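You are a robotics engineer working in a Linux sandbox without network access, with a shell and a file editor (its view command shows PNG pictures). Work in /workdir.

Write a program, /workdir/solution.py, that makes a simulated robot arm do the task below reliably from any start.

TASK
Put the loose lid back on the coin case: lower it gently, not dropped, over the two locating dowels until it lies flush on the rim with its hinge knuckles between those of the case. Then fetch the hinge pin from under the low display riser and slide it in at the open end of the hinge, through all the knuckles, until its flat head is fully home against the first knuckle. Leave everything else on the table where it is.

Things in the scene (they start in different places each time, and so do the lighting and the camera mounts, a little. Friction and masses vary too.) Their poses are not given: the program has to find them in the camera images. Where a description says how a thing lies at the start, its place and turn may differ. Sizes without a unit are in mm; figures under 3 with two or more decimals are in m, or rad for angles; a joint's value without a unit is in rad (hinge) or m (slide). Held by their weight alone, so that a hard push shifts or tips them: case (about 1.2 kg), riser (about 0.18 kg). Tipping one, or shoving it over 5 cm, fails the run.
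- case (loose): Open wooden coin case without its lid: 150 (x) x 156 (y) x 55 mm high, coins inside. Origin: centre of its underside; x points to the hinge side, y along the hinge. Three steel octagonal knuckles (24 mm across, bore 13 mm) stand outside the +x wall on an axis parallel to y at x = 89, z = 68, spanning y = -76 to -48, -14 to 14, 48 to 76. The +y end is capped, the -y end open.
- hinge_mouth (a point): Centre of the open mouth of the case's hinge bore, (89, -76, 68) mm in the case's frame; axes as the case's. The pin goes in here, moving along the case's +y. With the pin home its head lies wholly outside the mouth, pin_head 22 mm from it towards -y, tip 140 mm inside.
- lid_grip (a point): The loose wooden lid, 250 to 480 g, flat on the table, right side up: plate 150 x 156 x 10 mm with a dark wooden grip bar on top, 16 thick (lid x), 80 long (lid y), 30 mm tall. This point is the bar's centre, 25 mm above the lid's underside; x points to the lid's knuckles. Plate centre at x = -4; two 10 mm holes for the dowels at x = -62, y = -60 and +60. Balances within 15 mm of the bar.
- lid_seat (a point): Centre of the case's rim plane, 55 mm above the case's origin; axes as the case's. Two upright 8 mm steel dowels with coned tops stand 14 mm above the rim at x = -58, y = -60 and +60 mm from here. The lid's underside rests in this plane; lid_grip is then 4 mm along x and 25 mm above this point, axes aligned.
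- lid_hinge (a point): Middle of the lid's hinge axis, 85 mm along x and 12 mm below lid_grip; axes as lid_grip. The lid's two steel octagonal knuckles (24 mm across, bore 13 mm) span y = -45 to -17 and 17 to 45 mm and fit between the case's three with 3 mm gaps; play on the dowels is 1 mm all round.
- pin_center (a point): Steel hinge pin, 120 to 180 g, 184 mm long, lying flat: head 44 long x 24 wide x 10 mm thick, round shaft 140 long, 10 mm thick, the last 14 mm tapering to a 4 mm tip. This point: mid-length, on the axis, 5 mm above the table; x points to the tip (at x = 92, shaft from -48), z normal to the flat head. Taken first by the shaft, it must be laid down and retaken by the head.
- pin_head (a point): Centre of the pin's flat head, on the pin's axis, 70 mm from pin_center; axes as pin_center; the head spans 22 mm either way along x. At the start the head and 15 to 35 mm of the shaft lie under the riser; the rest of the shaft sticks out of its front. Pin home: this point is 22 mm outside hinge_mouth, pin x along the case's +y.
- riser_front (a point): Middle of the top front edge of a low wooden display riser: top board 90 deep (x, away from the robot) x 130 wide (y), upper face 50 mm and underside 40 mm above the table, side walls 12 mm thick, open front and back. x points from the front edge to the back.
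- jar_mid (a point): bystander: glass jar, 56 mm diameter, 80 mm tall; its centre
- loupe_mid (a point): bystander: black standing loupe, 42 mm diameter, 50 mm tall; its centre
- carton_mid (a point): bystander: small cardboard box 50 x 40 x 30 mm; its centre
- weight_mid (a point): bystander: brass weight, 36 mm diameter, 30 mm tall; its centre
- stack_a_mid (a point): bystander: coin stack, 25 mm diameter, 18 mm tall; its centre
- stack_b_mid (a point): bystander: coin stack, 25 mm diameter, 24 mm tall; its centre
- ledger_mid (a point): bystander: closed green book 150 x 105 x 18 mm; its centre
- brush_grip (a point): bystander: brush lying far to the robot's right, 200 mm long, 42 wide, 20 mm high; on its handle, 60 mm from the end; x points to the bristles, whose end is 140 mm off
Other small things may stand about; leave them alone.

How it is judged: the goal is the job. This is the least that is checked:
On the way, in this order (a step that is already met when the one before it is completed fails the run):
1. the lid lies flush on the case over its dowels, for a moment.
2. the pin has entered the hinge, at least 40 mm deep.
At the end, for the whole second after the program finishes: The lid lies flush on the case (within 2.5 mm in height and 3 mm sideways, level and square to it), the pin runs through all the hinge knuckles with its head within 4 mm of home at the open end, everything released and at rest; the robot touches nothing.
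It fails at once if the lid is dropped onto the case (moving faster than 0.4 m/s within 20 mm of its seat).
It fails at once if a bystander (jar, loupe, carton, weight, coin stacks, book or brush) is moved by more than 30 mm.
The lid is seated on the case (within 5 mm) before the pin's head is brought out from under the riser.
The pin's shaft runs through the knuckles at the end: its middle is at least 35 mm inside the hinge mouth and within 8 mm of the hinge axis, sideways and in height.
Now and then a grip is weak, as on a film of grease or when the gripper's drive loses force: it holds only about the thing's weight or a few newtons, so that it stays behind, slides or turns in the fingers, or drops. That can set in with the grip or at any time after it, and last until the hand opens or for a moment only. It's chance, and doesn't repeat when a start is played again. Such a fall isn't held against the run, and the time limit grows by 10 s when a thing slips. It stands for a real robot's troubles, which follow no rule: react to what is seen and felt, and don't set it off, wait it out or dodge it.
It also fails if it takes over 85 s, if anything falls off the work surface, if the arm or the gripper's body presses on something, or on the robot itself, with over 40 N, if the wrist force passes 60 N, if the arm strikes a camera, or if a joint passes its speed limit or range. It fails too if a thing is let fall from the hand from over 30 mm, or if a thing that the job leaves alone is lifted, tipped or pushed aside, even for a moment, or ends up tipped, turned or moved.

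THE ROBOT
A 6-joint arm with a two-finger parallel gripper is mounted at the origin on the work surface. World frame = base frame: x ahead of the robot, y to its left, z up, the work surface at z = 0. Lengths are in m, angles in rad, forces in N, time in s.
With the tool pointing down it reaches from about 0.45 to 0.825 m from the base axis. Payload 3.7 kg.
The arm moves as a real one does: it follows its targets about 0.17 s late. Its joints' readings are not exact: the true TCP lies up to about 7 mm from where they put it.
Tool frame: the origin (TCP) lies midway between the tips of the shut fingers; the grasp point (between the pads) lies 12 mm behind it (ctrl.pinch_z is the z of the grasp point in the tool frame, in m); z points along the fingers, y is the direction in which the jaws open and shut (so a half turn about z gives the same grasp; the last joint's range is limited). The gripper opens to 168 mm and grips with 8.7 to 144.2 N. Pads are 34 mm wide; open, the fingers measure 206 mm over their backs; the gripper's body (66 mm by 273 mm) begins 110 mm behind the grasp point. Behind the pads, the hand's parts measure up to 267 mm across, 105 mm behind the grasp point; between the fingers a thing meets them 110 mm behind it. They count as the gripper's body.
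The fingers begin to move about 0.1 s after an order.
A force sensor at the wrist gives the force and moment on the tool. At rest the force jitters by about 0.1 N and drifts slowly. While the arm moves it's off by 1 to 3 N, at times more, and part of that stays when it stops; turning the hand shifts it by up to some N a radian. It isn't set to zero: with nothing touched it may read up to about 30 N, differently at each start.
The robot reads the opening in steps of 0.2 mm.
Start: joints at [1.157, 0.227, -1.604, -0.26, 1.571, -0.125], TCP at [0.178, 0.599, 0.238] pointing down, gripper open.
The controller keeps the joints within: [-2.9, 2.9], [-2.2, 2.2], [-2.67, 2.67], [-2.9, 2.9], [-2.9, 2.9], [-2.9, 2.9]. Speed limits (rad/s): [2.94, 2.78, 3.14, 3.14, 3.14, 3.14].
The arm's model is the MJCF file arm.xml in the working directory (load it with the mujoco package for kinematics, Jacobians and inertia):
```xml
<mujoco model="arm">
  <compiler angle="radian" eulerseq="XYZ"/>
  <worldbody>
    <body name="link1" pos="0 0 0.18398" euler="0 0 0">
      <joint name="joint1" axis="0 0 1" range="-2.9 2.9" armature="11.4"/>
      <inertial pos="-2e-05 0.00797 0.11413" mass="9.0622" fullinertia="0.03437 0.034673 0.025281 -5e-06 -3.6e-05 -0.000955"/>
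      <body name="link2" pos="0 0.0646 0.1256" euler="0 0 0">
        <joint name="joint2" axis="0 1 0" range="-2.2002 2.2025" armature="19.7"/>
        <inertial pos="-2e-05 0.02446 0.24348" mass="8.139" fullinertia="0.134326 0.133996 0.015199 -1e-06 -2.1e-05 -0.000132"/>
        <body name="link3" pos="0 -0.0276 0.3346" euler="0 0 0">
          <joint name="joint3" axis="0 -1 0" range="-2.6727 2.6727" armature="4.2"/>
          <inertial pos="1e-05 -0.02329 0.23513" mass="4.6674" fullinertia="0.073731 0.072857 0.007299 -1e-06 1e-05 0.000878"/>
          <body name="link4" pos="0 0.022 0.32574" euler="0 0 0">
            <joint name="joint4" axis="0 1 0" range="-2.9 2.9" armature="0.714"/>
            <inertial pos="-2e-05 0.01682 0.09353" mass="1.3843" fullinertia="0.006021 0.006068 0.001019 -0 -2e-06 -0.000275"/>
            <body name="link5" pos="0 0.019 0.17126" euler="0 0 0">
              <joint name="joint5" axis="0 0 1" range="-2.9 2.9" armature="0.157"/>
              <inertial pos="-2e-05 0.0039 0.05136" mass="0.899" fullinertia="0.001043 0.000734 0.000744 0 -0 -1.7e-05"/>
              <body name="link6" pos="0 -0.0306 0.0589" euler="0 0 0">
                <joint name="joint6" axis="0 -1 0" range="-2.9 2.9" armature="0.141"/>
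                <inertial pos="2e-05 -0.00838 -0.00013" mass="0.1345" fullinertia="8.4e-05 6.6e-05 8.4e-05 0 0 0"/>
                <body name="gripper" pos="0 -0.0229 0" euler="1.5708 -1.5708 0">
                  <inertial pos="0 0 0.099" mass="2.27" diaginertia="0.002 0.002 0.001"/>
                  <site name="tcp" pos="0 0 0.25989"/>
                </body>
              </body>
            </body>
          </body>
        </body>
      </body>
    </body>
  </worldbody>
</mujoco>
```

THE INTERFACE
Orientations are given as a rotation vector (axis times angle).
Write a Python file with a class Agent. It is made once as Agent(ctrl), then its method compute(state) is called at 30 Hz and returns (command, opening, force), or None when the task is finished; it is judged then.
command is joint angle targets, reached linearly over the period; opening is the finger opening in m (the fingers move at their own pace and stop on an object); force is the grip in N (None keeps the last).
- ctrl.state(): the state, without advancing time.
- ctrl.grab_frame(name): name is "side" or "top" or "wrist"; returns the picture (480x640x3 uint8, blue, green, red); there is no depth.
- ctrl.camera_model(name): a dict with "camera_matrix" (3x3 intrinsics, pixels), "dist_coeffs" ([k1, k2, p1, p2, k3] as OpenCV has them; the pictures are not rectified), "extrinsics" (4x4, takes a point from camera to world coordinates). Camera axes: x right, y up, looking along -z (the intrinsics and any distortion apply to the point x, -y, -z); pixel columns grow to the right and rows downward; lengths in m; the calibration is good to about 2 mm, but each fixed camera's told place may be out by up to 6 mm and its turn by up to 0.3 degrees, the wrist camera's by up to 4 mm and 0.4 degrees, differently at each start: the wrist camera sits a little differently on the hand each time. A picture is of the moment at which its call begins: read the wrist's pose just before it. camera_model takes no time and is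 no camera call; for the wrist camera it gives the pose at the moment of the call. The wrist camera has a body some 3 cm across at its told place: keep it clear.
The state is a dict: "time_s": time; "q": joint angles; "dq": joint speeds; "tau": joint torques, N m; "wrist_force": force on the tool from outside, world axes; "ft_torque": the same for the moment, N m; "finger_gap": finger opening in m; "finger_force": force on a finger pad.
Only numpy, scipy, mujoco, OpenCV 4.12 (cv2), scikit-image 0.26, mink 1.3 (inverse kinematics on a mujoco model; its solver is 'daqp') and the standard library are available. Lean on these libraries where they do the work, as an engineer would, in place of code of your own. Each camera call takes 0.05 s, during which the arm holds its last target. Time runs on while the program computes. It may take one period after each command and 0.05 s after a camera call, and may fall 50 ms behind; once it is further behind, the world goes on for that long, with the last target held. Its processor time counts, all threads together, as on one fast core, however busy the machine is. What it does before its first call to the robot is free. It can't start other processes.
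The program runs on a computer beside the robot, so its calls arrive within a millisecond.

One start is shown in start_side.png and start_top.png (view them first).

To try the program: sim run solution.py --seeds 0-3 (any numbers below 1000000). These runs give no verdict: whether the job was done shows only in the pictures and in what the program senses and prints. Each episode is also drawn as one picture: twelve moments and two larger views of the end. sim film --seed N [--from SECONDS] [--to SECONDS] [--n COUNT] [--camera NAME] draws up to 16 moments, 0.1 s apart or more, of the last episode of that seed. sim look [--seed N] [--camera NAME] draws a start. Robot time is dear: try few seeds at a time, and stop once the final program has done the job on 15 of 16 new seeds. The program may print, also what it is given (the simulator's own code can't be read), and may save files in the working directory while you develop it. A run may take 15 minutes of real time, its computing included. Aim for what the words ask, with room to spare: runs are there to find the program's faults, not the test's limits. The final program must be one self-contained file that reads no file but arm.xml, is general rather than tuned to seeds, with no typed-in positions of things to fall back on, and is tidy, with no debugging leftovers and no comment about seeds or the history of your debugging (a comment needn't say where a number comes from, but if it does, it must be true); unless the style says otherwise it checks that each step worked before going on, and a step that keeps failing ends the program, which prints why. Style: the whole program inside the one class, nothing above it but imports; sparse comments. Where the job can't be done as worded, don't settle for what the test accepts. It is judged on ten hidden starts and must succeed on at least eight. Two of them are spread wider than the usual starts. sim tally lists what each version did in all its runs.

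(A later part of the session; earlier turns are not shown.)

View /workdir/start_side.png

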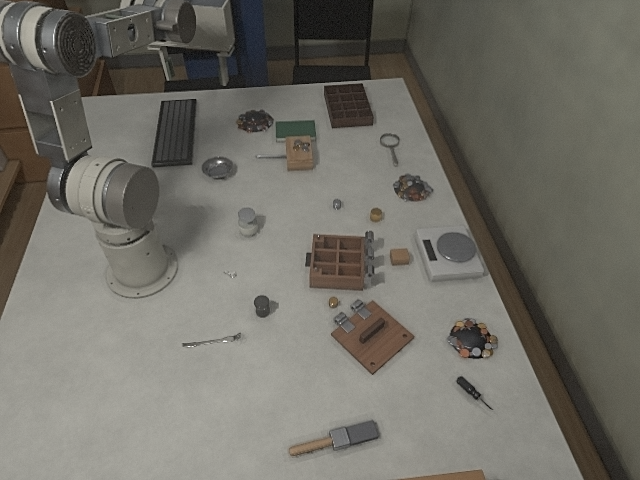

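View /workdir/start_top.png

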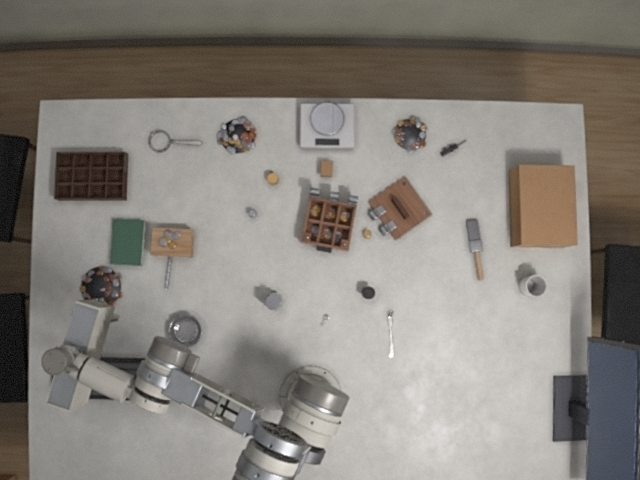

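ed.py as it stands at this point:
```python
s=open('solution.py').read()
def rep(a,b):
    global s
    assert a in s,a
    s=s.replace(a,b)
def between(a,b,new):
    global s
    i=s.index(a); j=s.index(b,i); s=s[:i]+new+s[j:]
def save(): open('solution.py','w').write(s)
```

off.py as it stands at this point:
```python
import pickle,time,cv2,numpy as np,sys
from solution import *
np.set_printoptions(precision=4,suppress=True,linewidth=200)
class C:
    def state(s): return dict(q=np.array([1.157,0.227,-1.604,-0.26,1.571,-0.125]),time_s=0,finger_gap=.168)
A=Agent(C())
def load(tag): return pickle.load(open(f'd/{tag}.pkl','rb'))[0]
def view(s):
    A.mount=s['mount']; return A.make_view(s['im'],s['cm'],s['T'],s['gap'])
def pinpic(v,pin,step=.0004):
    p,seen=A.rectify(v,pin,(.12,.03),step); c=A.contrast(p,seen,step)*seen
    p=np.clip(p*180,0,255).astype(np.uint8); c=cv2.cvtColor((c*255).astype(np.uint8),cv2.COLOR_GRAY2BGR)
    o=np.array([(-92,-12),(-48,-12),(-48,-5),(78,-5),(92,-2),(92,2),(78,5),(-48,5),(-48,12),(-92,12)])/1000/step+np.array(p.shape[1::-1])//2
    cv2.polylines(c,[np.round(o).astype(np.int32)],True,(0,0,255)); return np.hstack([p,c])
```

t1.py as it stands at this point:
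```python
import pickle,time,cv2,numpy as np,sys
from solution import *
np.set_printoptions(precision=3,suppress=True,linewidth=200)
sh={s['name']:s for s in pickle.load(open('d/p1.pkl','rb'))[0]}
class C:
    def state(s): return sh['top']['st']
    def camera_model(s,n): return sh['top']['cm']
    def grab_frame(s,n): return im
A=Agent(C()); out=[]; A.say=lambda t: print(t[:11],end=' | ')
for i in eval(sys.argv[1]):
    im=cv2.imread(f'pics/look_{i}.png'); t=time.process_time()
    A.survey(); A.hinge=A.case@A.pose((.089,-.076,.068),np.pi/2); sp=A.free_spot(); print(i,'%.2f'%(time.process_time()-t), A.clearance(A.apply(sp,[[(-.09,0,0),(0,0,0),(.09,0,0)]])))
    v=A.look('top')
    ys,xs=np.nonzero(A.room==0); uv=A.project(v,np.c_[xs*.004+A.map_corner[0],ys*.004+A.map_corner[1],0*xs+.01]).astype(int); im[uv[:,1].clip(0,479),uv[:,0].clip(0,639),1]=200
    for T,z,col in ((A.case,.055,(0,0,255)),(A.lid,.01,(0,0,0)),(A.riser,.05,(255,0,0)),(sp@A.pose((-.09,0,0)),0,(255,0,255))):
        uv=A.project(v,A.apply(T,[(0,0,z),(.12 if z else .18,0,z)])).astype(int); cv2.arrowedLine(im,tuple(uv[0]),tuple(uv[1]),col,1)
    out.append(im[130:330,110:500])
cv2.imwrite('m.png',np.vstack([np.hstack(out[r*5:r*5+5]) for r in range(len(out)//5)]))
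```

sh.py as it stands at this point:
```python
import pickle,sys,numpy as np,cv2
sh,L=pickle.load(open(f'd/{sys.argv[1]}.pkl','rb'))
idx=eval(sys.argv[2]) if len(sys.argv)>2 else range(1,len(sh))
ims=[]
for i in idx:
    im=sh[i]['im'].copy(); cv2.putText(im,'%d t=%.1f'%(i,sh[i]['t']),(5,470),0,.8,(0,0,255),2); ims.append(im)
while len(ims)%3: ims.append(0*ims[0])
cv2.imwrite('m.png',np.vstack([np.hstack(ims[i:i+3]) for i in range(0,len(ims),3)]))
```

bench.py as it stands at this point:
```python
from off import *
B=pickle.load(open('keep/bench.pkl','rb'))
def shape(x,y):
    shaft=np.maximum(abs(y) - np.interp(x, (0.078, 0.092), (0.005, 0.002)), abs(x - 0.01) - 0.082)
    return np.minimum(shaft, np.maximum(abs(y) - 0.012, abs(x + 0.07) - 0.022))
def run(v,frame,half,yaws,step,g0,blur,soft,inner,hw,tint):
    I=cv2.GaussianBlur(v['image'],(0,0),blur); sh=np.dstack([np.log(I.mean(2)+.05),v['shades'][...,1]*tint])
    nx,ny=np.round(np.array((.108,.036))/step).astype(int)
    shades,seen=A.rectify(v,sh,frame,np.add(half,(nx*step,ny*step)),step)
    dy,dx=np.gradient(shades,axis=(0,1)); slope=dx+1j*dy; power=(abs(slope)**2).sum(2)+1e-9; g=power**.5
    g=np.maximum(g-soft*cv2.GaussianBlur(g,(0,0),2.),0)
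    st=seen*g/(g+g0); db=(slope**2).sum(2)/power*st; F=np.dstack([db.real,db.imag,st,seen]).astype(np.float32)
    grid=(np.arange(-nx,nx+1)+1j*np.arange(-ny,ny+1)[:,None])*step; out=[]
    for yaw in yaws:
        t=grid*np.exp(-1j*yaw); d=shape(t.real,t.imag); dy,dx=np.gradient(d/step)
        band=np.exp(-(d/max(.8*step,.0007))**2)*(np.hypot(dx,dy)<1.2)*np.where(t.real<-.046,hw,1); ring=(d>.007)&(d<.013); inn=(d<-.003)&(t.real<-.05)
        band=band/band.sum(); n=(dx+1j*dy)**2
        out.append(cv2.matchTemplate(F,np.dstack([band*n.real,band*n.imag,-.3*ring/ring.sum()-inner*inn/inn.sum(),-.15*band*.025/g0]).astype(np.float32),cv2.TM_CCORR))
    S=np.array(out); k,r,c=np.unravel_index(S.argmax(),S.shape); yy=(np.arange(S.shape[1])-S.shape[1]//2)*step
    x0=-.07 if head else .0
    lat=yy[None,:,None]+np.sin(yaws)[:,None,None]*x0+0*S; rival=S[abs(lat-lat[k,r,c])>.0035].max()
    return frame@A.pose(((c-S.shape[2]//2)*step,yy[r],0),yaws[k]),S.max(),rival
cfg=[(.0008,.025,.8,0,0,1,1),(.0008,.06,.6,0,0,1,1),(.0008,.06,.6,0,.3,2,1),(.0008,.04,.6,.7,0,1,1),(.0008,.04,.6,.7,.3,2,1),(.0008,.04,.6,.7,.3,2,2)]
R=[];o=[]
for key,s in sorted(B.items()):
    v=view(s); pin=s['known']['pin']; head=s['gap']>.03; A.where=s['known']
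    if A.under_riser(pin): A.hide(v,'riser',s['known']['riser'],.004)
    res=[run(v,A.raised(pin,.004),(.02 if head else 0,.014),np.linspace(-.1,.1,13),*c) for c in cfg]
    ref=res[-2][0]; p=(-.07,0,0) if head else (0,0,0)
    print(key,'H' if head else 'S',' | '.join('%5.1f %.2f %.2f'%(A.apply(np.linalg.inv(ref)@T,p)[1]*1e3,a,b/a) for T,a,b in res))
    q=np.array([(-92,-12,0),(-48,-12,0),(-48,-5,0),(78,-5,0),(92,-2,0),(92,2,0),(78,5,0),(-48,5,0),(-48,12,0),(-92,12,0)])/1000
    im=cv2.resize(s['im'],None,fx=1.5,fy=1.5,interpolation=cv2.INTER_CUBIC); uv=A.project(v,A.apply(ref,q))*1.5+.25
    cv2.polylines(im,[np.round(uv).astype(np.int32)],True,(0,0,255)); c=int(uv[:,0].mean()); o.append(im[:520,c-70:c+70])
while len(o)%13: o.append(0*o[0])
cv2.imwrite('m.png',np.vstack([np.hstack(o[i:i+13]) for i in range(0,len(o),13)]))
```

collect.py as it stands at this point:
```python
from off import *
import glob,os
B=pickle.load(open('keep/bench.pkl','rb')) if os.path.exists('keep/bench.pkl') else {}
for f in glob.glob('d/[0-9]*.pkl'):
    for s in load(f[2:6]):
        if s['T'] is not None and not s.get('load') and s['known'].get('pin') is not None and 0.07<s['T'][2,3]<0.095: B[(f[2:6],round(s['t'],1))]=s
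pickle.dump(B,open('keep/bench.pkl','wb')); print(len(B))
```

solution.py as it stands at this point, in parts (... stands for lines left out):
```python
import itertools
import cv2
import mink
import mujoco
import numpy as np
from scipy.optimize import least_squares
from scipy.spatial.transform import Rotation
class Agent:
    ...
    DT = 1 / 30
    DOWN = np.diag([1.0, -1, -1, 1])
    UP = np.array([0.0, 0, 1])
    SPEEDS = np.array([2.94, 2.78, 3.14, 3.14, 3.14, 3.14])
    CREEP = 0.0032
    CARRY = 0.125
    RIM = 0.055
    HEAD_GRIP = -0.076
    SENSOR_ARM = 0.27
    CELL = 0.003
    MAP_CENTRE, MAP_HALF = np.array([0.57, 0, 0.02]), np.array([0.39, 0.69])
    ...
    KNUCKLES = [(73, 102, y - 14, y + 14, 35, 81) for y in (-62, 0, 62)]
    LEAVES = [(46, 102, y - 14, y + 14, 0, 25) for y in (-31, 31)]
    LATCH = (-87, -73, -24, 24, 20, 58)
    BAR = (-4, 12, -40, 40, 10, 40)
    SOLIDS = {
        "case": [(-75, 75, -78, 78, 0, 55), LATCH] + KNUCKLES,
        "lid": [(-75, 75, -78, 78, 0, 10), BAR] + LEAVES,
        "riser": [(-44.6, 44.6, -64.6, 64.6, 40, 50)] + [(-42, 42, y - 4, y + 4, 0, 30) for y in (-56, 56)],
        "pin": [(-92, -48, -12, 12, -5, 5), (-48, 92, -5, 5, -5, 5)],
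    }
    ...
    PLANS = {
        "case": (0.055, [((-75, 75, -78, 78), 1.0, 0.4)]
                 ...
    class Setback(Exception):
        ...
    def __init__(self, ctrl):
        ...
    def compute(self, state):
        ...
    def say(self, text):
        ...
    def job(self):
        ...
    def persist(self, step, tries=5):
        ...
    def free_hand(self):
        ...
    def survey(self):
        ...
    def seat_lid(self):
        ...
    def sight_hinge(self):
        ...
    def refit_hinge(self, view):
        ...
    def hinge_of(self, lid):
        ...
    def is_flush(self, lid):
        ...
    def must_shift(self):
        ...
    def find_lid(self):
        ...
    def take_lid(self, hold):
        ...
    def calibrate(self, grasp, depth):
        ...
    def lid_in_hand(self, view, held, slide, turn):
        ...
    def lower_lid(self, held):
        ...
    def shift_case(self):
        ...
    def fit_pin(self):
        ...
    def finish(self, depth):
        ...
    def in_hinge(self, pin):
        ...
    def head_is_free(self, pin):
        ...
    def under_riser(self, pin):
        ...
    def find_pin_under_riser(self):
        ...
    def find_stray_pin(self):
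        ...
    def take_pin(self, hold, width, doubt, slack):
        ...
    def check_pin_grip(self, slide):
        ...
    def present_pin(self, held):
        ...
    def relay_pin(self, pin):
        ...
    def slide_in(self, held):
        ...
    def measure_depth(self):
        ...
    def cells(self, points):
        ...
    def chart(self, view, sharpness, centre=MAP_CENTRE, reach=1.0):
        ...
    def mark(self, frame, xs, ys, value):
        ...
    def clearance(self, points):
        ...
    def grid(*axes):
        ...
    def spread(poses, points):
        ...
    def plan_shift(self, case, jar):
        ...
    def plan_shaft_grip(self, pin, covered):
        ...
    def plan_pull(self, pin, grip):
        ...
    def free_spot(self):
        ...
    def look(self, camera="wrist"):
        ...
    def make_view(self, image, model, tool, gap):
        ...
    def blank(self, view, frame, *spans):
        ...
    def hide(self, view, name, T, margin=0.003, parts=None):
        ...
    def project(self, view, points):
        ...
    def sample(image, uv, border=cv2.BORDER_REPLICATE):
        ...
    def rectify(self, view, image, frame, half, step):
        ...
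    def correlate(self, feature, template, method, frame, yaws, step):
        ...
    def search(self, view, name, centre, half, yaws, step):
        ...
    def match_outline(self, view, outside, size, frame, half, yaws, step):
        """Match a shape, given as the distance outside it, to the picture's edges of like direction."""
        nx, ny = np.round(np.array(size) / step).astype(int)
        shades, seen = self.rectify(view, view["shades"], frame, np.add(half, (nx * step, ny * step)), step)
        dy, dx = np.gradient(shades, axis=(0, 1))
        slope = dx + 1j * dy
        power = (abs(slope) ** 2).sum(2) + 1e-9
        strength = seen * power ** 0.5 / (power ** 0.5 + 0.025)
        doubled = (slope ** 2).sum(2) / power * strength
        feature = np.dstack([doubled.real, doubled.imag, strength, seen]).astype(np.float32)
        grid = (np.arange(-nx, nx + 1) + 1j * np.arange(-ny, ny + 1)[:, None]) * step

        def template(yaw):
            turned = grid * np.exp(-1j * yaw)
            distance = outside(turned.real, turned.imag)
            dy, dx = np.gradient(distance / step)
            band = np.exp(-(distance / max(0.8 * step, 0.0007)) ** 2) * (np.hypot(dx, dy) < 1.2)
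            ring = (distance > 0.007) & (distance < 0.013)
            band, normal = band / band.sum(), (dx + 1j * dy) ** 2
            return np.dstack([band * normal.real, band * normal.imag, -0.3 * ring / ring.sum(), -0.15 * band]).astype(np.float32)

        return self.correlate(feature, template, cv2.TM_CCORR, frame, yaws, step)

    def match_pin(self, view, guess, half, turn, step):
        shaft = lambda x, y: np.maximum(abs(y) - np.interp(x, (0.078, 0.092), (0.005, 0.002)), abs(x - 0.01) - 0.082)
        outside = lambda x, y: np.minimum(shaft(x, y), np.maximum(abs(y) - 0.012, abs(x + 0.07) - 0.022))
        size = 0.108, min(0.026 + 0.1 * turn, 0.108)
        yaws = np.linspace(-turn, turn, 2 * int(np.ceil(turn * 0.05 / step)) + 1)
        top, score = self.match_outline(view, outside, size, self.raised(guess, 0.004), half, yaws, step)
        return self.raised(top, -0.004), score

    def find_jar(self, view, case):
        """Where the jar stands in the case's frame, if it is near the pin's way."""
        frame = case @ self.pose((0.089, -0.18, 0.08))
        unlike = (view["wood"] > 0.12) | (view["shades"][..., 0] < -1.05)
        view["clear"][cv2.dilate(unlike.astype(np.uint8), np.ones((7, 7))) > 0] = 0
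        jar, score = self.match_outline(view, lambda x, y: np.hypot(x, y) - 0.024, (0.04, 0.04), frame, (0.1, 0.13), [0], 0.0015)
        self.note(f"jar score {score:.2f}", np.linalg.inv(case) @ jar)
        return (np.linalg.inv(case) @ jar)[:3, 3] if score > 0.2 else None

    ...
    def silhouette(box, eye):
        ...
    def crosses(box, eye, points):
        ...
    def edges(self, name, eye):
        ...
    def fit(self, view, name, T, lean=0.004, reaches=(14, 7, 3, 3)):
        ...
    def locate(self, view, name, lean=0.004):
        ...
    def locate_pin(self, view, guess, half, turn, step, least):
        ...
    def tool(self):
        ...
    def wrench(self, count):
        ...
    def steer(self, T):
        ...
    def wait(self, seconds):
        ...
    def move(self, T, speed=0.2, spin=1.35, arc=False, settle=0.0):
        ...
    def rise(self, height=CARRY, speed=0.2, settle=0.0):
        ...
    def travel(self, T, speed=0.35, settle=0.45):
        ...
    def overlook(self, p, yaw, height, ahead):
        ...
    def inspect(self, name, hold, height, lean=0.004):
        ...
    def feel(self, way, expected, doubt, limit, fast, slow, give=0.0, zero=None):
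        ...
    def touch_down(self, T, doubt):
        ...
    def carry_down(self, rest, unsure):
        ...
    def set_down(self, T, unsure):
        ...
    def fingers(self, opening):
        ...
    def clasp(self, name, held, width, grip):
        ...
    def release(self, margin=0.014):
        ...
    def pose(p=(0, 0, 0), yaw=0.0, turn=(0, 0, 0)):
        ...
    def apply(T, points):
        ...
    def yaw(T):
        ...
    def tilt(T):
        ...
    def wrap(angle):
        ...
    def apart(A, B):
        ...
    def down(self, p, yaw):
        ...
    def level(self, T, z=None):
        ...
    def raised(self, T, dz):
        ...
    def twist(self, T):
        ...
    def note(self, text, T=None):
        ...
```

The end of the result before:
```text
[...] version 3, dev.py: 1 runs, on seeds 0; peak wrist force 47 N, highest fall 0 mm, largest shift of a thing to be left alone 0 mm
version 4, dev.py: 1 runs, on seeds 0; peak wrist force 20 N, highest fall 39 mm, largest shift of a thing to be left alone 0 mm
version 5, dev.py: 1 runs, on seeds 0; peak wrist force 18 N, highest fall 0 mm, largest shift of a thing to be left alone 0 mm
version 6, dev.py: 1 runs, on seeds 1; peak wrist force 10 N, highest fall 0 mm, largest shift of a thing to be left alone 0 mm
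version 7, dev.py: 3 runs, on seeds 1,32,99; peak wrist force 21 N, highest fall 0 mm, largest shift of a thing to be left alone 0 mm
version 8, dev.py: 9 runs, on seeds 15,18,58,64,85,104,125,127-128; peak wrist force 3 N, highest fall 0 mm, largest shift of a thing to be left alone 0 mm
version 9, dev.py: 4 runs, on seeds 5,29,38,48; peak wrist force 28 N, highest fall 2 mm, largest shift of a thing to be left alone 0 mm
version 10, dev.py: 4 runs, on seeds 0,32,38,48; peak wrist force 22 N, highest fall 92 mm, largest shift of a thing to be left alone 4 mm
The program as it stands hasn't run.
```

```bash
cd /workdir && python collect.py && time python bench.py
```

View /workdir/m.png

```text
18
('0282', 28.6) H   1.4 0.26 0.95 |   1.4 0.25 0.92 |   1.4 0.18 0.92 |  -0.0 0.21 0.77 |  -0.0 0.15 0.77 |   0.0 0.15 0.77
('0282', 45.3) H  -4.4 0.35 0.99 |  -4.4 0.32 0.96 |   0.0 0.27 0.80 |  -4.4 0.21 0.98 |   0.0 0.20 0.68 |   0.0 0.21 0.62
('1471', 30.4) H   0.0 0.25 0.94 |   0.0 0.22 0.95 |   0.0 0.16 0.94 |   0.0 0.15 0.91 |   0.0 0.11 0.89 |   0.0 0.12 0.83
('1471', 46.9) H   0.0 0.45 0.71 |   0.0 0.43 0.68 |   0.0 0.33 0.52 |   0.0 0.32 0.49 |   0.0 0.25 0.35 |   0.0 0.27 0.29
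('2537', 23.5) H   1.5 0.27 0.96 |   1.5 0.25 0.93 |   1.5 0.18 0.93 |   0.0 0.20 0.75 |   0.0 0.15 0.74 |   0.0 0.15 0.77
('2537', 36.5) H   0.0 0.42 0.82 |   0.0 0.40 0.85 |   0.0 0.36 0.69 |   0.0 0.30 0.76 |   0.0 0.28 0.58 |   0.0 0.32 0.49
('4279', 26.8) H   1.9 0.20 0.89 |   1.9 0.19 0.88 |   1.9 0.14 0.88 |   0.0 0.16 0.80 |   0.0 0.12 0.79 |   0.0 0.12 0.80
('4279', 42.0) H  -0.0 0.40 0.90 |  -0.0 0.39 0.86 |  -6.7 0.25 0.98 |  -0.0 0.32 0.66 |  -0.0 0.21 0.84 |  -0.0 0.21 0.96
('5342', 24.6) H  -3.6 0.32 1.00 |   1.2 0.29 1.00 |  -3.6 0.22 1.00 |  -0.0 0.19 0.96 |  -0.0 0.15 0.97 |   1.2 0.15 0.96
('5342', 41.1) H  -5.9 0.41 1.00 |  -5.9 0.39 0.97 |  -0.3 0.32 0.76 |  -5.9 0.26 0.87 |   0.0 0.21 0.74 |  -0.3 0.28 0.56
('5342', 50.0) H   0.0 0.44 0.95 |   0.0 0.41 0.96 |   0.0 0.36 0.72 |   0.0 0.26 0.98 |   0.0 0.26 0.69 |   0.0 0.31 0.58
('5342', 56.5) H  -0.0 0.44 0.96 |  -0.0 0.41 0.98 |  -0.0 0.36 0.73 |  -7.6 0.27 0.92 |  -0.0 0.24 0.76 |  -0.0 0.31 0.58
('9815', 25.1) H   0.0 0.26 0.90 |   0.0 0.24 0.87 |   0.0 0.18 0.87 |  -0.0 0.18 0.79 |  -0.0 0.14 0.79 |  -0.0 0.14 0.79
('9815', 36.4) H   4.3 0.32 0.95 |   4.3 0.31 0.93 |   0.0 0.24 0.77 |   4.3 0.23 0.79 |   0.0 0.16 0.83 |  -1.3 0.21 0.63
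('9815', 49.7) H  -0.0 0.44 0.82 |  -0.0 0.41 0.82 |  -0.0 0.30 0.69 |  -0.0 0.30 0.72 |  -0.0 0.23 0.60 |  -0.0 0.27 0.53
('9850', 27.5) H   0.3 0.20 0.88 |   0.3 0.19 0.85 |   0.3 0.14 0.85 |  -0.0 0.13 0.72 |  -0.0 0.10 0.72 |  -0.0 0.12 0.78
('9850', 38.5) H   0.8 0.24 0.68 |   0.0 0.23 0.81 |   0.0 0.17 0.50 |   0.0 0.14 0.86 |   0.0 0.12 0.52 |   0.0 0.15 0.37
('9850', 54.0) H   0.0 0.44 0.79 |   0.0 0.42 0.81 |   0.0 0.36 0.67 |   0.0 0.31 0.68 |   0.0 0.29 0.54 |   0.0 0.32 0.48

real	0m10.042s
user	0m10.507s
sys	0m0.084s
```

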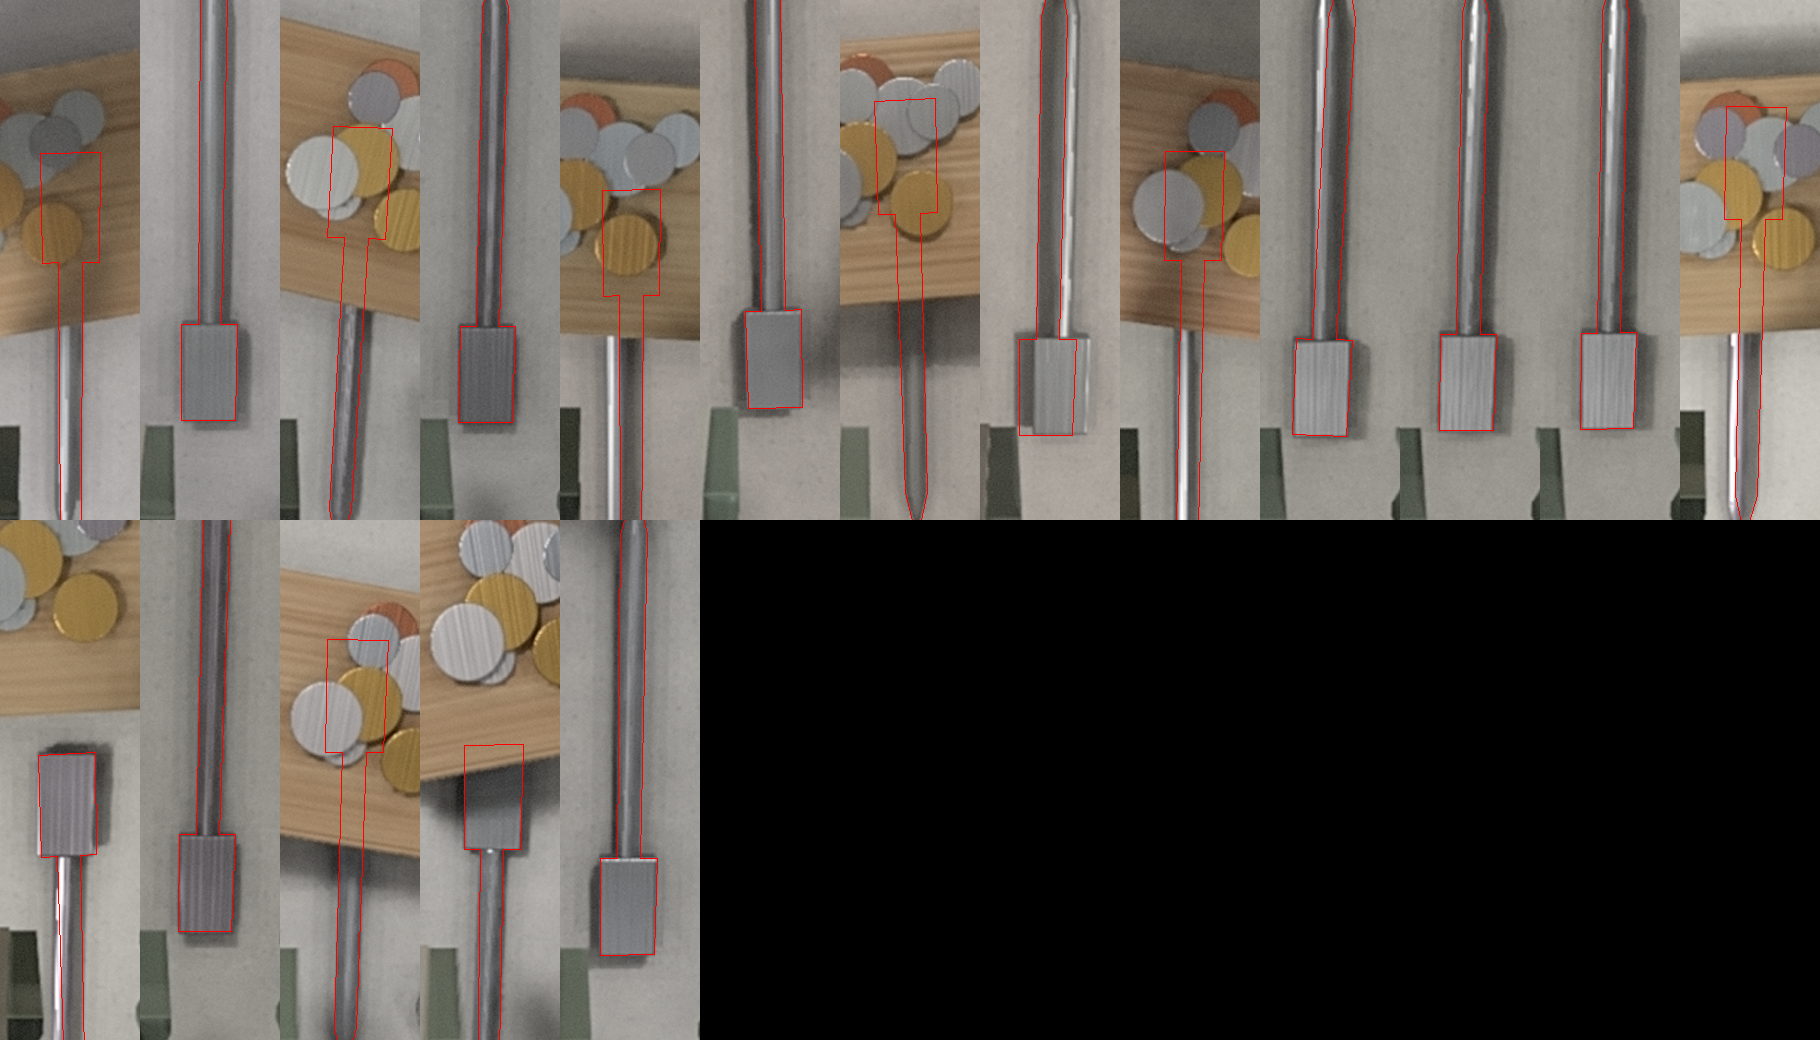

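```bash
cd /workdir && sed -i 's/^cfg=.*/cfg=[(.0008,.025,.8,0,.3,2,1),(.0008,.025,.8,0,.3,2,2),(.0008,.025,.8,0,.15,2,2),(.0008,.04,.7,0,.3,2,2),(.0008,.06,.6,0,.15,2,1),(.0008,.06,.6,0,.15,2,2)]/; s/s\[.gap.\]>.03/s["gap"]>.03/' bench.py && sed -i "s/    print(key,'H' if head else 'S',/    print(key,'%.3f'%s['gap'],(A.apply(np.linalg.inv(ref)@pin,p)-p)[:2]*1e3,'%.1f'%np.degrees(A.yaw(np.linalg.inv(ref)@pin)),/" bench.py && python bench.py
```

```text
('0282', 28.6) 0.045 [5.6 1.6] 0.0  -0.0 0.19 0.95 |   1.2 0.20 0.91 |   1.2 0.20 0.91 |  -0.0 0.20 0.94 |  -0.0 0.18 0.92 |  -0.0 0.19 0.93
('0282', 45.3) 0.038 [-1.5992 -2.3988] -0.0   0.0 0.27 0.73 |   0.0 0.28 0.64 |   0.0 0.32 0.72 |   0.0 0.30 0.70 |   0.0 0.29 0.85 |   0.0 0.31 0.78
('1471', 30.4) 0.045 [ 2.5442 -5.4511] 1.9   0.0 0.18 0.93 |   0.0 0.19 0.87 |   0.0 0.19 0.87 |   0.0 0.19 0.87 |   0.0 0.16 0.94 |   0.0 0.17 0.87
('1471', 46.9) 0.038 [0.0006 0.8008] 0.0   0.0 0.32 0.48 |   0.0 0.33 0.46 |   0.0 0.38 0.56 |   0.0 0.36 0.50 |   0.0 0.36 0.58 |   0.0 0.38 0.57
('2537', 23.5) 0.045 [1.6 0. ] -0.0  -0.8 0.19 0.97 |  -0.8 0.19 0.96 |  -0.8 0.19 0.96 |   0.0 0.19 0.94 |   0.0 0.18 0.93 |   0.0 0.18 0.93
('2537', 36.5) 0.038 [-8.1166 -2.1978] -1.9   0.0 0.35 0.62 |   0.0 0.37 0.56 |   0.0 0.41 0.62 |   0.0 0.40 0.61 |   0.0 0.37 0.73 |   0.0 0.41 0.67
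('4279', 26.8) 0.045 [4.9429 5.3712] -1.9  -0.0 0.14 0.88 |  -0.0 0.14 0.88 |  -0.0 0.14 0.88 |  -0.0 0.15 0.87 |  -0.0 0.14 0.88 |  -0.0 0.14 0.87
('4279', 42.0) 0.038 [3.2035 1.7406] -2.9  -0.0 0.24 0.91 |  -0.1 0.27 0.77 |  -0.1 0.32 0.82 |  -0.1 0.29 0.82 |  -0.0 0.28 1.00 |  -0.1 0.31 0.89
('5342', 24.6) 0.045 [0.8496 3.5529] -1.0  -0.0 0.23 0.99 |  -0.0 0.24 0.98 |  -0.0 0.24 0.98 |  -0.0 0.24 0.98 |  -0.0 0.22 1.00 |  -0.0 0.23 0.98
('5342', 41.1) 0.038 [4.8091 1.0866] -1.0   0.0 0.31 0.72 |   0.0 0.34 0.60 |   0.0 0.39 0.71 |   0.0 0.37 0.62 |   0.0 0.35 0.82 |   0.0 0.40 0.70
('5342', 50.0) 0.038 [1.6 4. ] -0.0   0.0 0.34 0.68 |   0.0 0.37 0.58 |   0.0 0.43 0.68 |   0.0 0.41 0.61 |   0.0 0.39 0.78 |   0.0 0.43 0.69
('5342', 56.5) 0.038 [1.6 4.8] 0.0  -0.0 0.35 0.67 |  -0.0 0.39 0.58 |  -0.0 0.44 0.68 |  -0.0 0.42 0.60 |  -0.0 0.39 0.79 |  -0.0 0.44 0.68
('9815', 25.1) 0.045 [-2.4  1.6] 0.0  -0.0 0.19 0.89 |  -0.0 0.19 0.89 |  -0.0 0.19 0.89 |  -0.0 0.19 0.89 |  -0.0 0.18 0.87 |  -0.0 0.18 0.88
('9815', 36.4) 0.034 [1.5655 1.0216] -2.9   0.0 0.21 0.71 |  -0.8 0.23 0.57 |  -0.8 0.29 0.72 |  -0.8 0.26 0.63 |   0.0 0.28 0.86 |  -0.8 0.30 0.75
('9815', 49.7) 0.038 [-6.3987  0.0016] 0.0  -0.0 0.28 0.63 |  -0.0 0.30 0.58 |  -0.0 0.37 0.67 |  -0.0 0.34 0.64 |  -0.0 0.35 0.74 |  -0.0 0.38 0.71
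('9850', 27.5) 0.045 [-16.7879  -1.4466] 1.0  -0.0 0.15 0.87 |  -0.3 0.17 0.89 |  -0.3 0.17 0.89 |  -0.3 0.17 0.88 |  -0.0 0.14 0.85 |  -0.3 0.16 0.87
('9850', 38.5) 0.034 [5.6 1.6] -0.0   0.0 0.14 0.28 |   0.0 0.16 0.16 |   0.0 0.21 0.38 |   0.0 0.19 0.33 |   0.0 0.20 0.60 |   0.0 0.22 0.51
('9850', 54.0) 0.038 [3.202 0.001] 0.0   0.0 0.34 0.60 |   0.0 0.35 0.56 |   0.0 0.39 0.62 |   0.0 0.38 0.61 |   0.0 0.38 0.70 |   0.0 0.40 0.67
```

```bash
cd /workdir && cat > e1.py <<'EOF'
from ed import *
rep('''        """Match a shape, given as the distance outside it, to the picture's edges of like direction."""''',
'''        """Match a shape to the picture's edges of like direction.
        outside(x, y) gives the distance outside the shape, and marks a part whose outline counts double."""''')
rep('''self.rectify(view, view["shades"], frame, np.add(half, (nx * step, ny * step)), step)''',
    '''self.rectify(view, view["shades"] * np.float32((1, 2)), frame, np.add(half, (nx * step, ny * step)), step)''')
between('''            distance = outside(turned.real, turned.imag)''','''        return self.correlate(feature, template, cv2.TM_CCORR''',
'''            distance, marked = outside(turned.real, turned.imag)
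            dy, dx = np.gradient(distance / step)
            band = np.exp(-(distance / max(0.8 * step, 0.0007)) ** 2) * (np.hypot(dx, dy) < 1.2) * (1 + marked)
            ring, core = (distance > 0.007) & (distance < 0.013), (distance < -0.003) & marked
            band, normal = band / band.sum(), (dx + 1j * dy) ** 2
            plain = ring / ring.sum() + core / max(core.sum(), 1)
            return np.dstack([band * normal.real, band * normal.imag, -0.3 * plain, -0.15 * band]).astype(np.float32)

''')
rep('''        outside = lambda x, y: np.minimum(shaft(x, y), np.maximum(abs(y) - 0.012, abs(x + 0.07) - 0.022))
''','''        outside = lambda x, y: (np.minimum(shaft(x, y), np.maximum(abs(y) - 0.012, abs(x + 0.07) - 0.022)), x < -0.047)
''')
rep('''        jar, score = self.match_outline(view, lambda x, y: np.hypot(x, y) - 0.024, (0.04, 0.04), frame, (0.1, 0.13), [0], 0.0015)
''','''        outside = lambda x, y: (np.hypot(x, y) - 0.024, False)
        jar, score = self.match_outline(view, outside, (0.04, 0.04), frame, (0.1, 0.13), [0], 0.0015)
''')
save()
EOF
cp solution.py keep/s_before.py; python e1.py
cat > t1.py <<'EOF'
import sys,glob
from off import *
import importlib.util
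sp=importlib.util.spec_from_file_location('old','keep/s_before.py'); old=importlib.util.module_from_spec(sp); sp.loader.exec_module(old)
O=old.Agent(C())
for a in (A,O): a.note=lambda t,T=None: print('   ',t,'' if T is None else np.round(T[:3,3]*1e3,1),np.round(np.degrees(A.yaw(T)),1) if T is not None else '',end='')
for f in sorted(glob.glob('d/[0-9]*.pkl')):
    S=load(f[2:6]); s=S[1]; print(f,end='')
    for a in (O,A):
        a.where=dict(s['known']); a.mount=s['mount']; v=a.make_view(s['im'],s['cm'],s['T'],s['gap'])
        n=a.note; a.note=lambda *k:0; case=a.locate(v,'case'); a.note=n
        a.hide(v,'case',case); a.hide(v,'lid',a.where['lid'],.012); a.find_jar(v,case)
    print()
EOF
python t1.py
cat > t2.py <<'EOF'
from off import *
S=load('6812')
for i,s in enumerate(S):
    if s['T'] is None or s['T'][2,3]<.24 or i<3: continue
    v=view(s); last=s['known']['lid']; print(i,s['t'],last[:3,3])
    for lift in (0,.03,.06):
        t=time.process_time(); r,sc=A.search(v,'lid',np.r_[last[:2,3],lift],(.11,.11),np.radians(range(0,360,6)),.004); T,sh=A.fit(v,'lid',r,.2,(16,10,6,3,3)); print('  ',lift,'%.2f %.2f'%(sc,sh),T[:3,3],'%.2f'%(time.process_time()-t))
EOF
python t2.py; python sh.py 6812 "range(1,10)"
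```

View /workdir/m.png

```text
d/0282.pkl    jar score 0.12 [ 117.5 -238.5   80. ] 0.0    jar score 0.12 [ 117.5 -238.5   80. ] 0.0
d/0493.pkl    jar score 0.07 [  74.  -229.5   80. ] 0.0    jar score 0.08 [  74.  -229.5   80. ] 0.0
d/1471.pkl    jar score 0.39 [  96.5 -169.5   80. ] 0.0    jar score 0.42 [  95. -168.   80.] 0.0
d/2334.pkl    jar score 0.37 [ 140. -126.   80.] 0.0    jar score 0.47 [ 140. -126.   80.] 0.0
d/2537.pkl    jar score 0.10 [  72.5 -183.    80. ] -0.0    jar score 0.10 [  72.5 -183.    80. ] -0.0
d/2884.pkl    jar score 0.32 [ 101. -162.   80.] -0.0    jar score 0.43 [ 101. -162.   80.] -0.0
d/4279.pkl    jar score 0.12 [ 153.5 -103.5   80. ] -0.0    jar score 0.11 [ 153.5 -105.    80. ] -0.0
d/4469.pkl    jar score 0.54 [ 152. -123.   80.] 0.0    jar score 0.55 [ 152. -123.   80.] 0.0
d/5342.pkl    jar score 0.03 [ -5.5 -78.   80. ] 0.0    jar score 0.02 [ 47.  -55.5  80. ] 0.0
d/6121.pkl    jar score 0.26 [ 164. -174.   80.] -0.0    jar score 0.30 [ 164. -174.   80.] -0.0
d/6768.pkl    jar score 0.37 [ 173. -105.   80.] -0.0    jar score 0.40 [ 173. -105.   80.] -0.0
d/6812.pkl    jar score 0.07 [ 111.5 -217.5   80. ] -0.0    jar score 0.06 [ 111.5 -217.5   80. ] -0.0
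d/6829.pkl    jar score 0.22 [ 182.  -118.5   80. ] 0.0    jar score 0.27 [ 182.  -118.5   80. ] 0.0
d/7462.pkl    jar score 0.37 [ 125.  -157.5   80. ] -0.0    jar score 0.44 [ 125.  -157.5   80. ] -0.0
d/7534.pkl    jar score 0.39 [ 123.5 -133.5   80. ] 0.0    jar score 0.47 [ 123.5 -132.    80. ] 0.0
d/9815.pkl    jar score 0.07 [  51.5 -241.5   80. ] -0.0    jar score 0.06 [  51.5 -241.5   80. ] -0.0
d/9850.pkl    jar score 0.05 [144.5 -94.5  80. ] -0.0    jar score 0.05 [144.5 -94.5  80. ] -0.0
6 16.9 [ 0.4682 -0.1272  0.117 ]
   0 0.51 0.60 [ 0.447  -0.1178  0.0192] 0.09
   0.03 0.60 0.76 [ 0.4516 -0.1114  0.0401] 0.09
   0.06 0.52 0.76 [ 0.4516 -0.1114  0.0401] 0.09
8 27.2333 [ 0.4533 -0.1115  0.0404]
   0 0.52 0.65 [ 0.4482 -0.1185  0.0212] 0.09
   0.03 0.61 0.79 [ 0.4519 -0.1118  0.0399] 0.09
   0.06 0.52 0.79 [ 0.4519 -0.1118  0.0399] 0.09
10 37.5667 [ 0.4532 -0.1115  0.0406]
   0 0.53 0.64 [ 0.4481 -0.1187  0.0207] 0.09
   0.03 0.61 0.78 [ 0.4519 -0.1118  0.0399] 0.09
   0.06 0.53 0.78 [ 0.4519 -0.1118  0.0399] 0.09
12 47.9 [ 0.4532 -0.1115  0.0406]
   0 0.53 0.65 [ 0.4481 -0.1186  0.021 ] 0.09
   0.03 0.61 0.78 [ 0.4519 -0.1118  0.0399] 0.09
   0.06 0.53 0.78 [ 0.4519 -0.1118  0.0398] 0.09
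```

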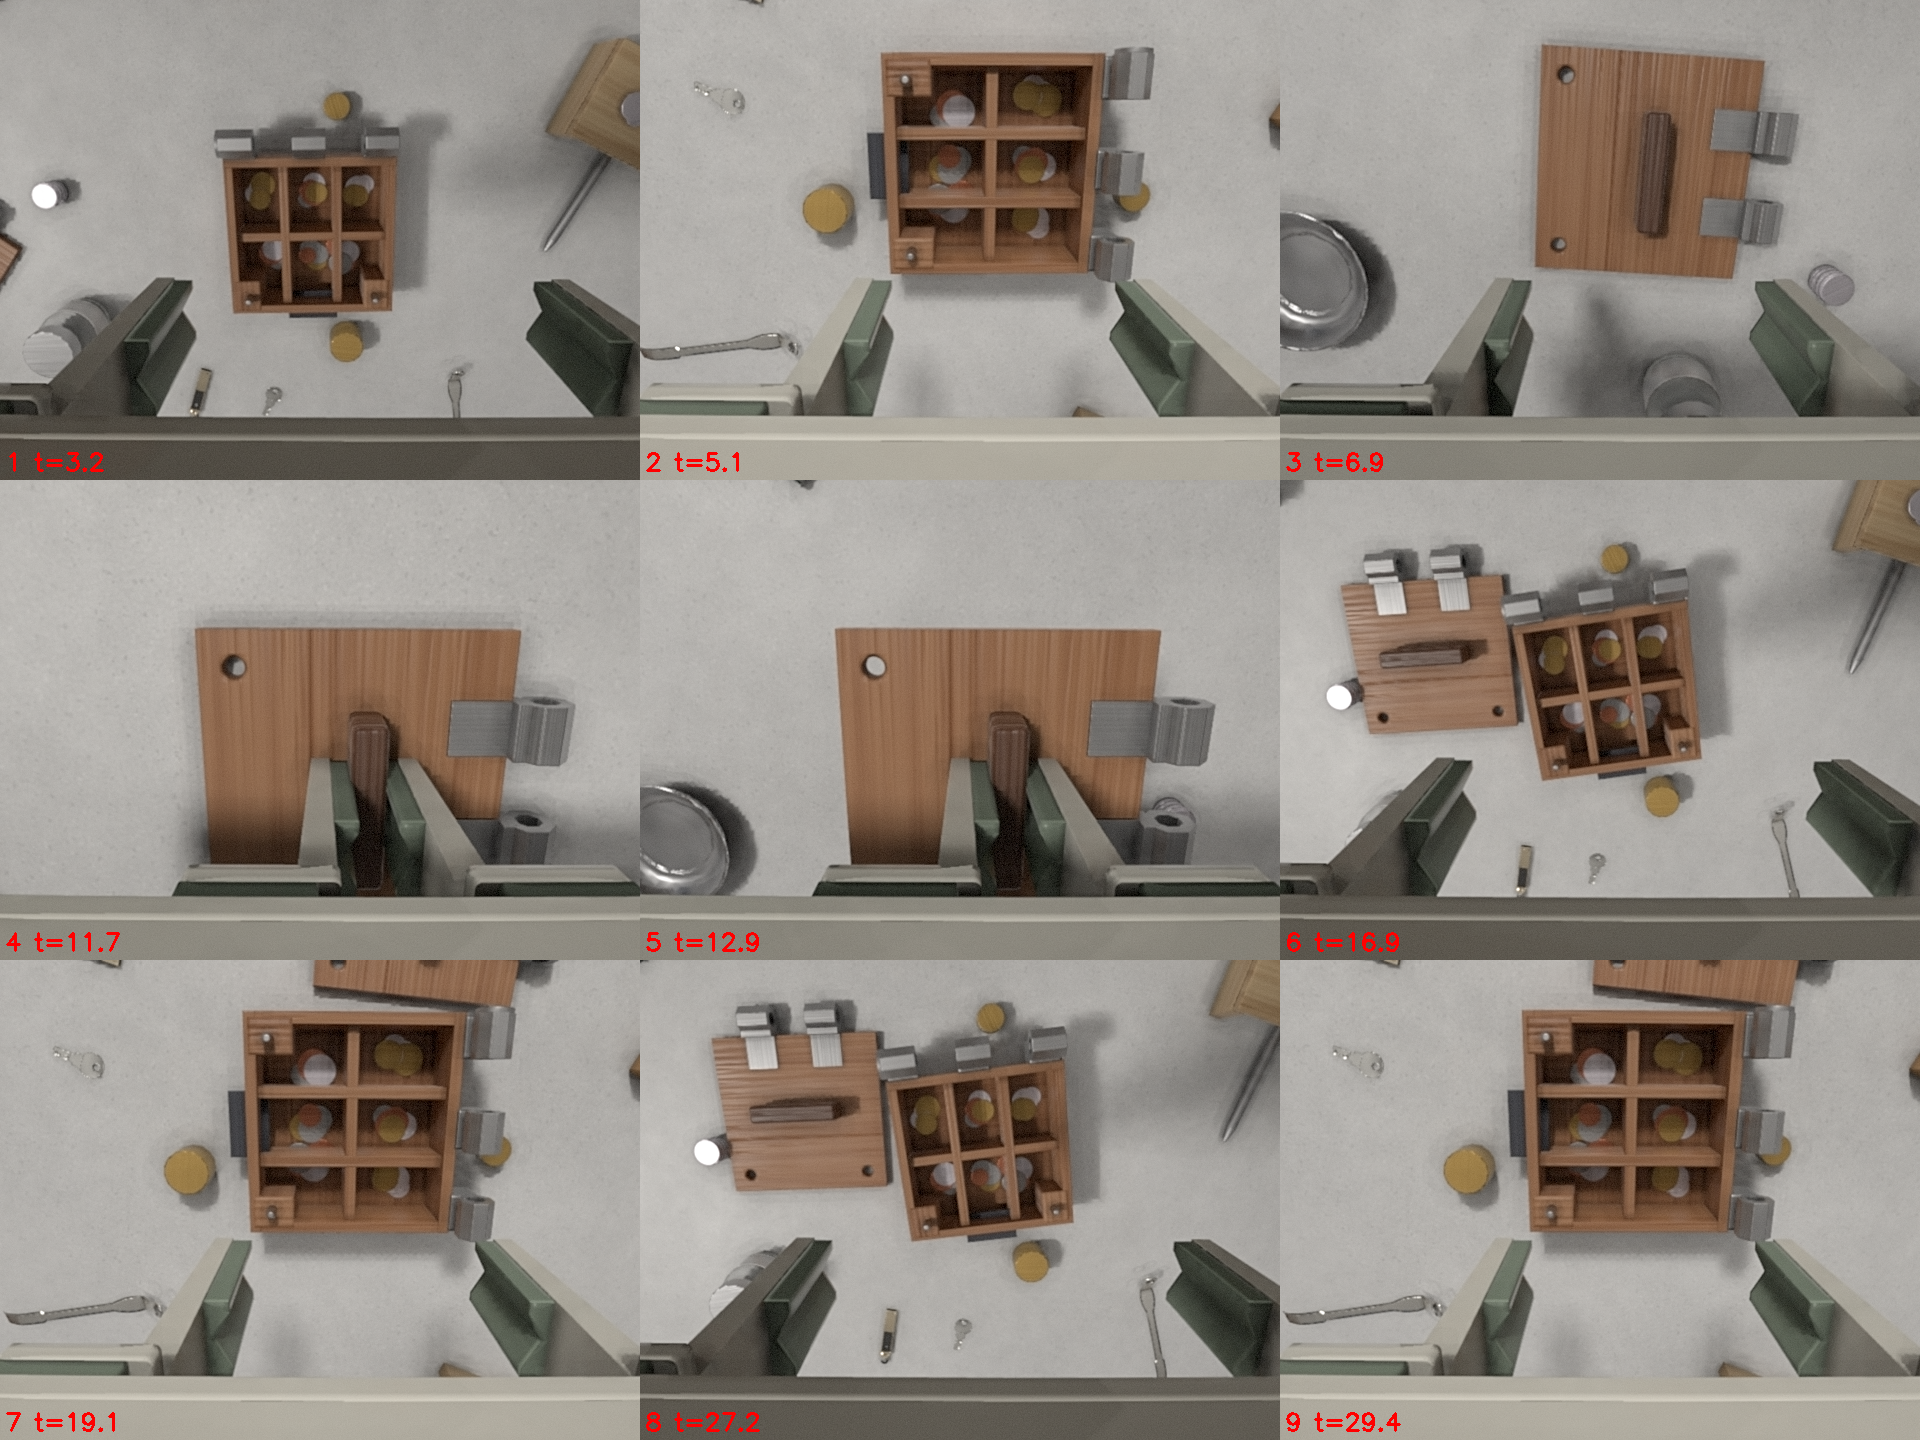

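```bash
cd /workdir && cat > t2.py <<'EOF'
from off import *
for tag,idx in (('6812',(6,8,1)),('5342',(1,)),('2537',(1,)),('4279',(1,)),('0282',(1,)),('9850',(1,))):
  S=load(tag)
  for i in idx:
    s=S[i]; v=view(s); last=s['T']; print(tag,i,s['t'],last[:3,3])
    for lift in (0,.03,.06):
        t=time.process_time(); r,sc=A.search(v,'lid',np.r_[last[:2,3],lift],(.22,.22),np.radians(range(0,360,6)),.005); T,sh=A.fit(v,'lid',r,.2,(16,10,6,3,3)); print('  ',lift,'%.2f %.2f'%(sc,sh),T[:3,3],'%.2f'%(time.process_time()-t))
# seated lid views
for tag in ('5342','2537','4279','0282','9850'):
  for s in load(tag):
    if s['T'] is not None and abs(s['T'][2,3]-.17)<.01 and s['t']>18 and s['t']<30:
      v=view(s); last=s['known']['lid']; print(tag,s['t'],'seated')
      for lift in (0,.03,.06):
        r,sc=A.search(v,'lid',np.r_[last[:2,3],lift],(.22,.22),np.radians(range(0,360,6)),.005); T,sh=A.fit(v,'lid',r,.2,(16,10,6,3,3)); print('  ',lift,'%.2f %.2f'%(sc,sh),T[:3,3])
      break
EOF
python t2.py
```

```text
6812 6 16.9 [ 0.4487 -0.1219  0.2597]
   0 0.58 0.80 [ 0.5254  0.0542 -0.0047] 0.11
   0.03 0.61 0.76 [ 0.4516 -0.1114  0.0401] 0.11
   0.06 0.56 0.76 [ 0.4516 -0.1114  0.0401] 0.11
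6812 8 27.2333 [ 0.4337 -0.1066  0.2595]
   0 0.61 0.82 [ 0.5252  0.0537 -0.0047] 0.11
   0.03 0.62 0.79 [ 0.4519 -0.1118  0.0399] 0.11
   0.06 0.55 0.79 [ 0.4519 -0.1118  0.0399] 0.11
6812 1 3.25 [ 0.4709 -0.1413  0.2599]
   0 0.56 0.62 [ 0.4521 -0.1081  0.0468] 0.11
   0.03 0.68 0.77 [ 0.451  -0.1096  0.04  ] 0.11
   0.06 0.66 0.77 [ 0.451  -0.1096  0.04  ] 0.11
5342 1 3.2583 [ 0.5664 -0.1027  0.26  ]
   0 0.57 0.56 [ 0.5442 -0.0623  0.0464] 0.12
   0.03 0.70 0.75 [ 0.5425 -0.0636  0.0402] 0.11
   0.06 0.68 0.75 [ 0.5425 -0.0636  0.0402] 0.11
2537 1 3.1167 [0.6441 0.0031 0.2601]
   0 0.57 0.53 [0.6198 0.0519 0.0429] 0.12
   0.03 0.68 0.75 [0.6186 0.0501 0.0367] 0.11
   0.06 0.68 0.54 [0.6198 0.0519 0.043 ] 0.12
4279 1 3.05 [ 0.5491 -0.022   0.26  ]
   0 0.56 0.55 [ 0.5134 -0.0016  0.0161] 0.12
   0.03 0.67 0.65 [0.5166 0.0076 0.0398] 0.11
   0.06 0.71 0.58 [0.5224 0.0068 0.0511] 0.12
0282 1 2.8333 [0.5831 0.0828 0.26  ]
   0 0.59 0.59 [0.5652 0.1119 0.017 ] 0.11
   0.03 0.69 0.79 [0.5706 0.1056 0.0386] 0.11
   0.06 0.67 0.79 [0.5706 0.1056 0.0386] 0.11
9850 1 3.2 [ 0.4209 -0.1413  0.2599]
   0 0.58 0.57 [ 0.3984 -0.092   0.0148] 0.11
   0.03 0.69 0.79 [ 0.4017 -0.1026  0.0403] 0.11
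   0.06 0.68 0.59 [ 0.4027 -0.1011  0.046 ] 0.11
5342 19.625 seated
   0 0.59 0.53 [ 0.5404 -0.0582  0.0048]
   0.03 0.75 0.91 [ 0.5472 -0.0668  0.0514]
   0.06 0.87 0.91 [ 0.5472 -0.0668  0.0514]
2537 19.25 seated
   0 0.52 0.49 [0.6153 0.0358 0.037 ]
   0.03 0.71 0.88 [0.6168 0.0535 0.0519]
   0.06 0.85 0.89 [0.6168 0.0535 0.0519]
4279 22.4833 seated
   0 0.54 0.53 [0.5135 0.0139 0.0088]
   0.03 0.68 0.89 [0.5214 0.007  0.0511]
   0.06 0.79 0.88 [0.5214 0.007  0.0511]
0282 21.7 seated
   0 0.57 0.91 [0.5749 0.1046 0.0515]
   0.03 0.76 0.91 [0.5749 0.1046 0.0515]
   0.06 0.85 0.91 [0.5749 0.1046 0.0515]
9850 23.2667 seated
   0 0.54 0.53 [ 0.3979 -0.0963  0.0048]
   0.03 0.70 0.88 [ 0.4058 -0.1042  0.0522]
   0.06 0.82 0.87 [ 0.4058 -0.1042  0.0522]
```

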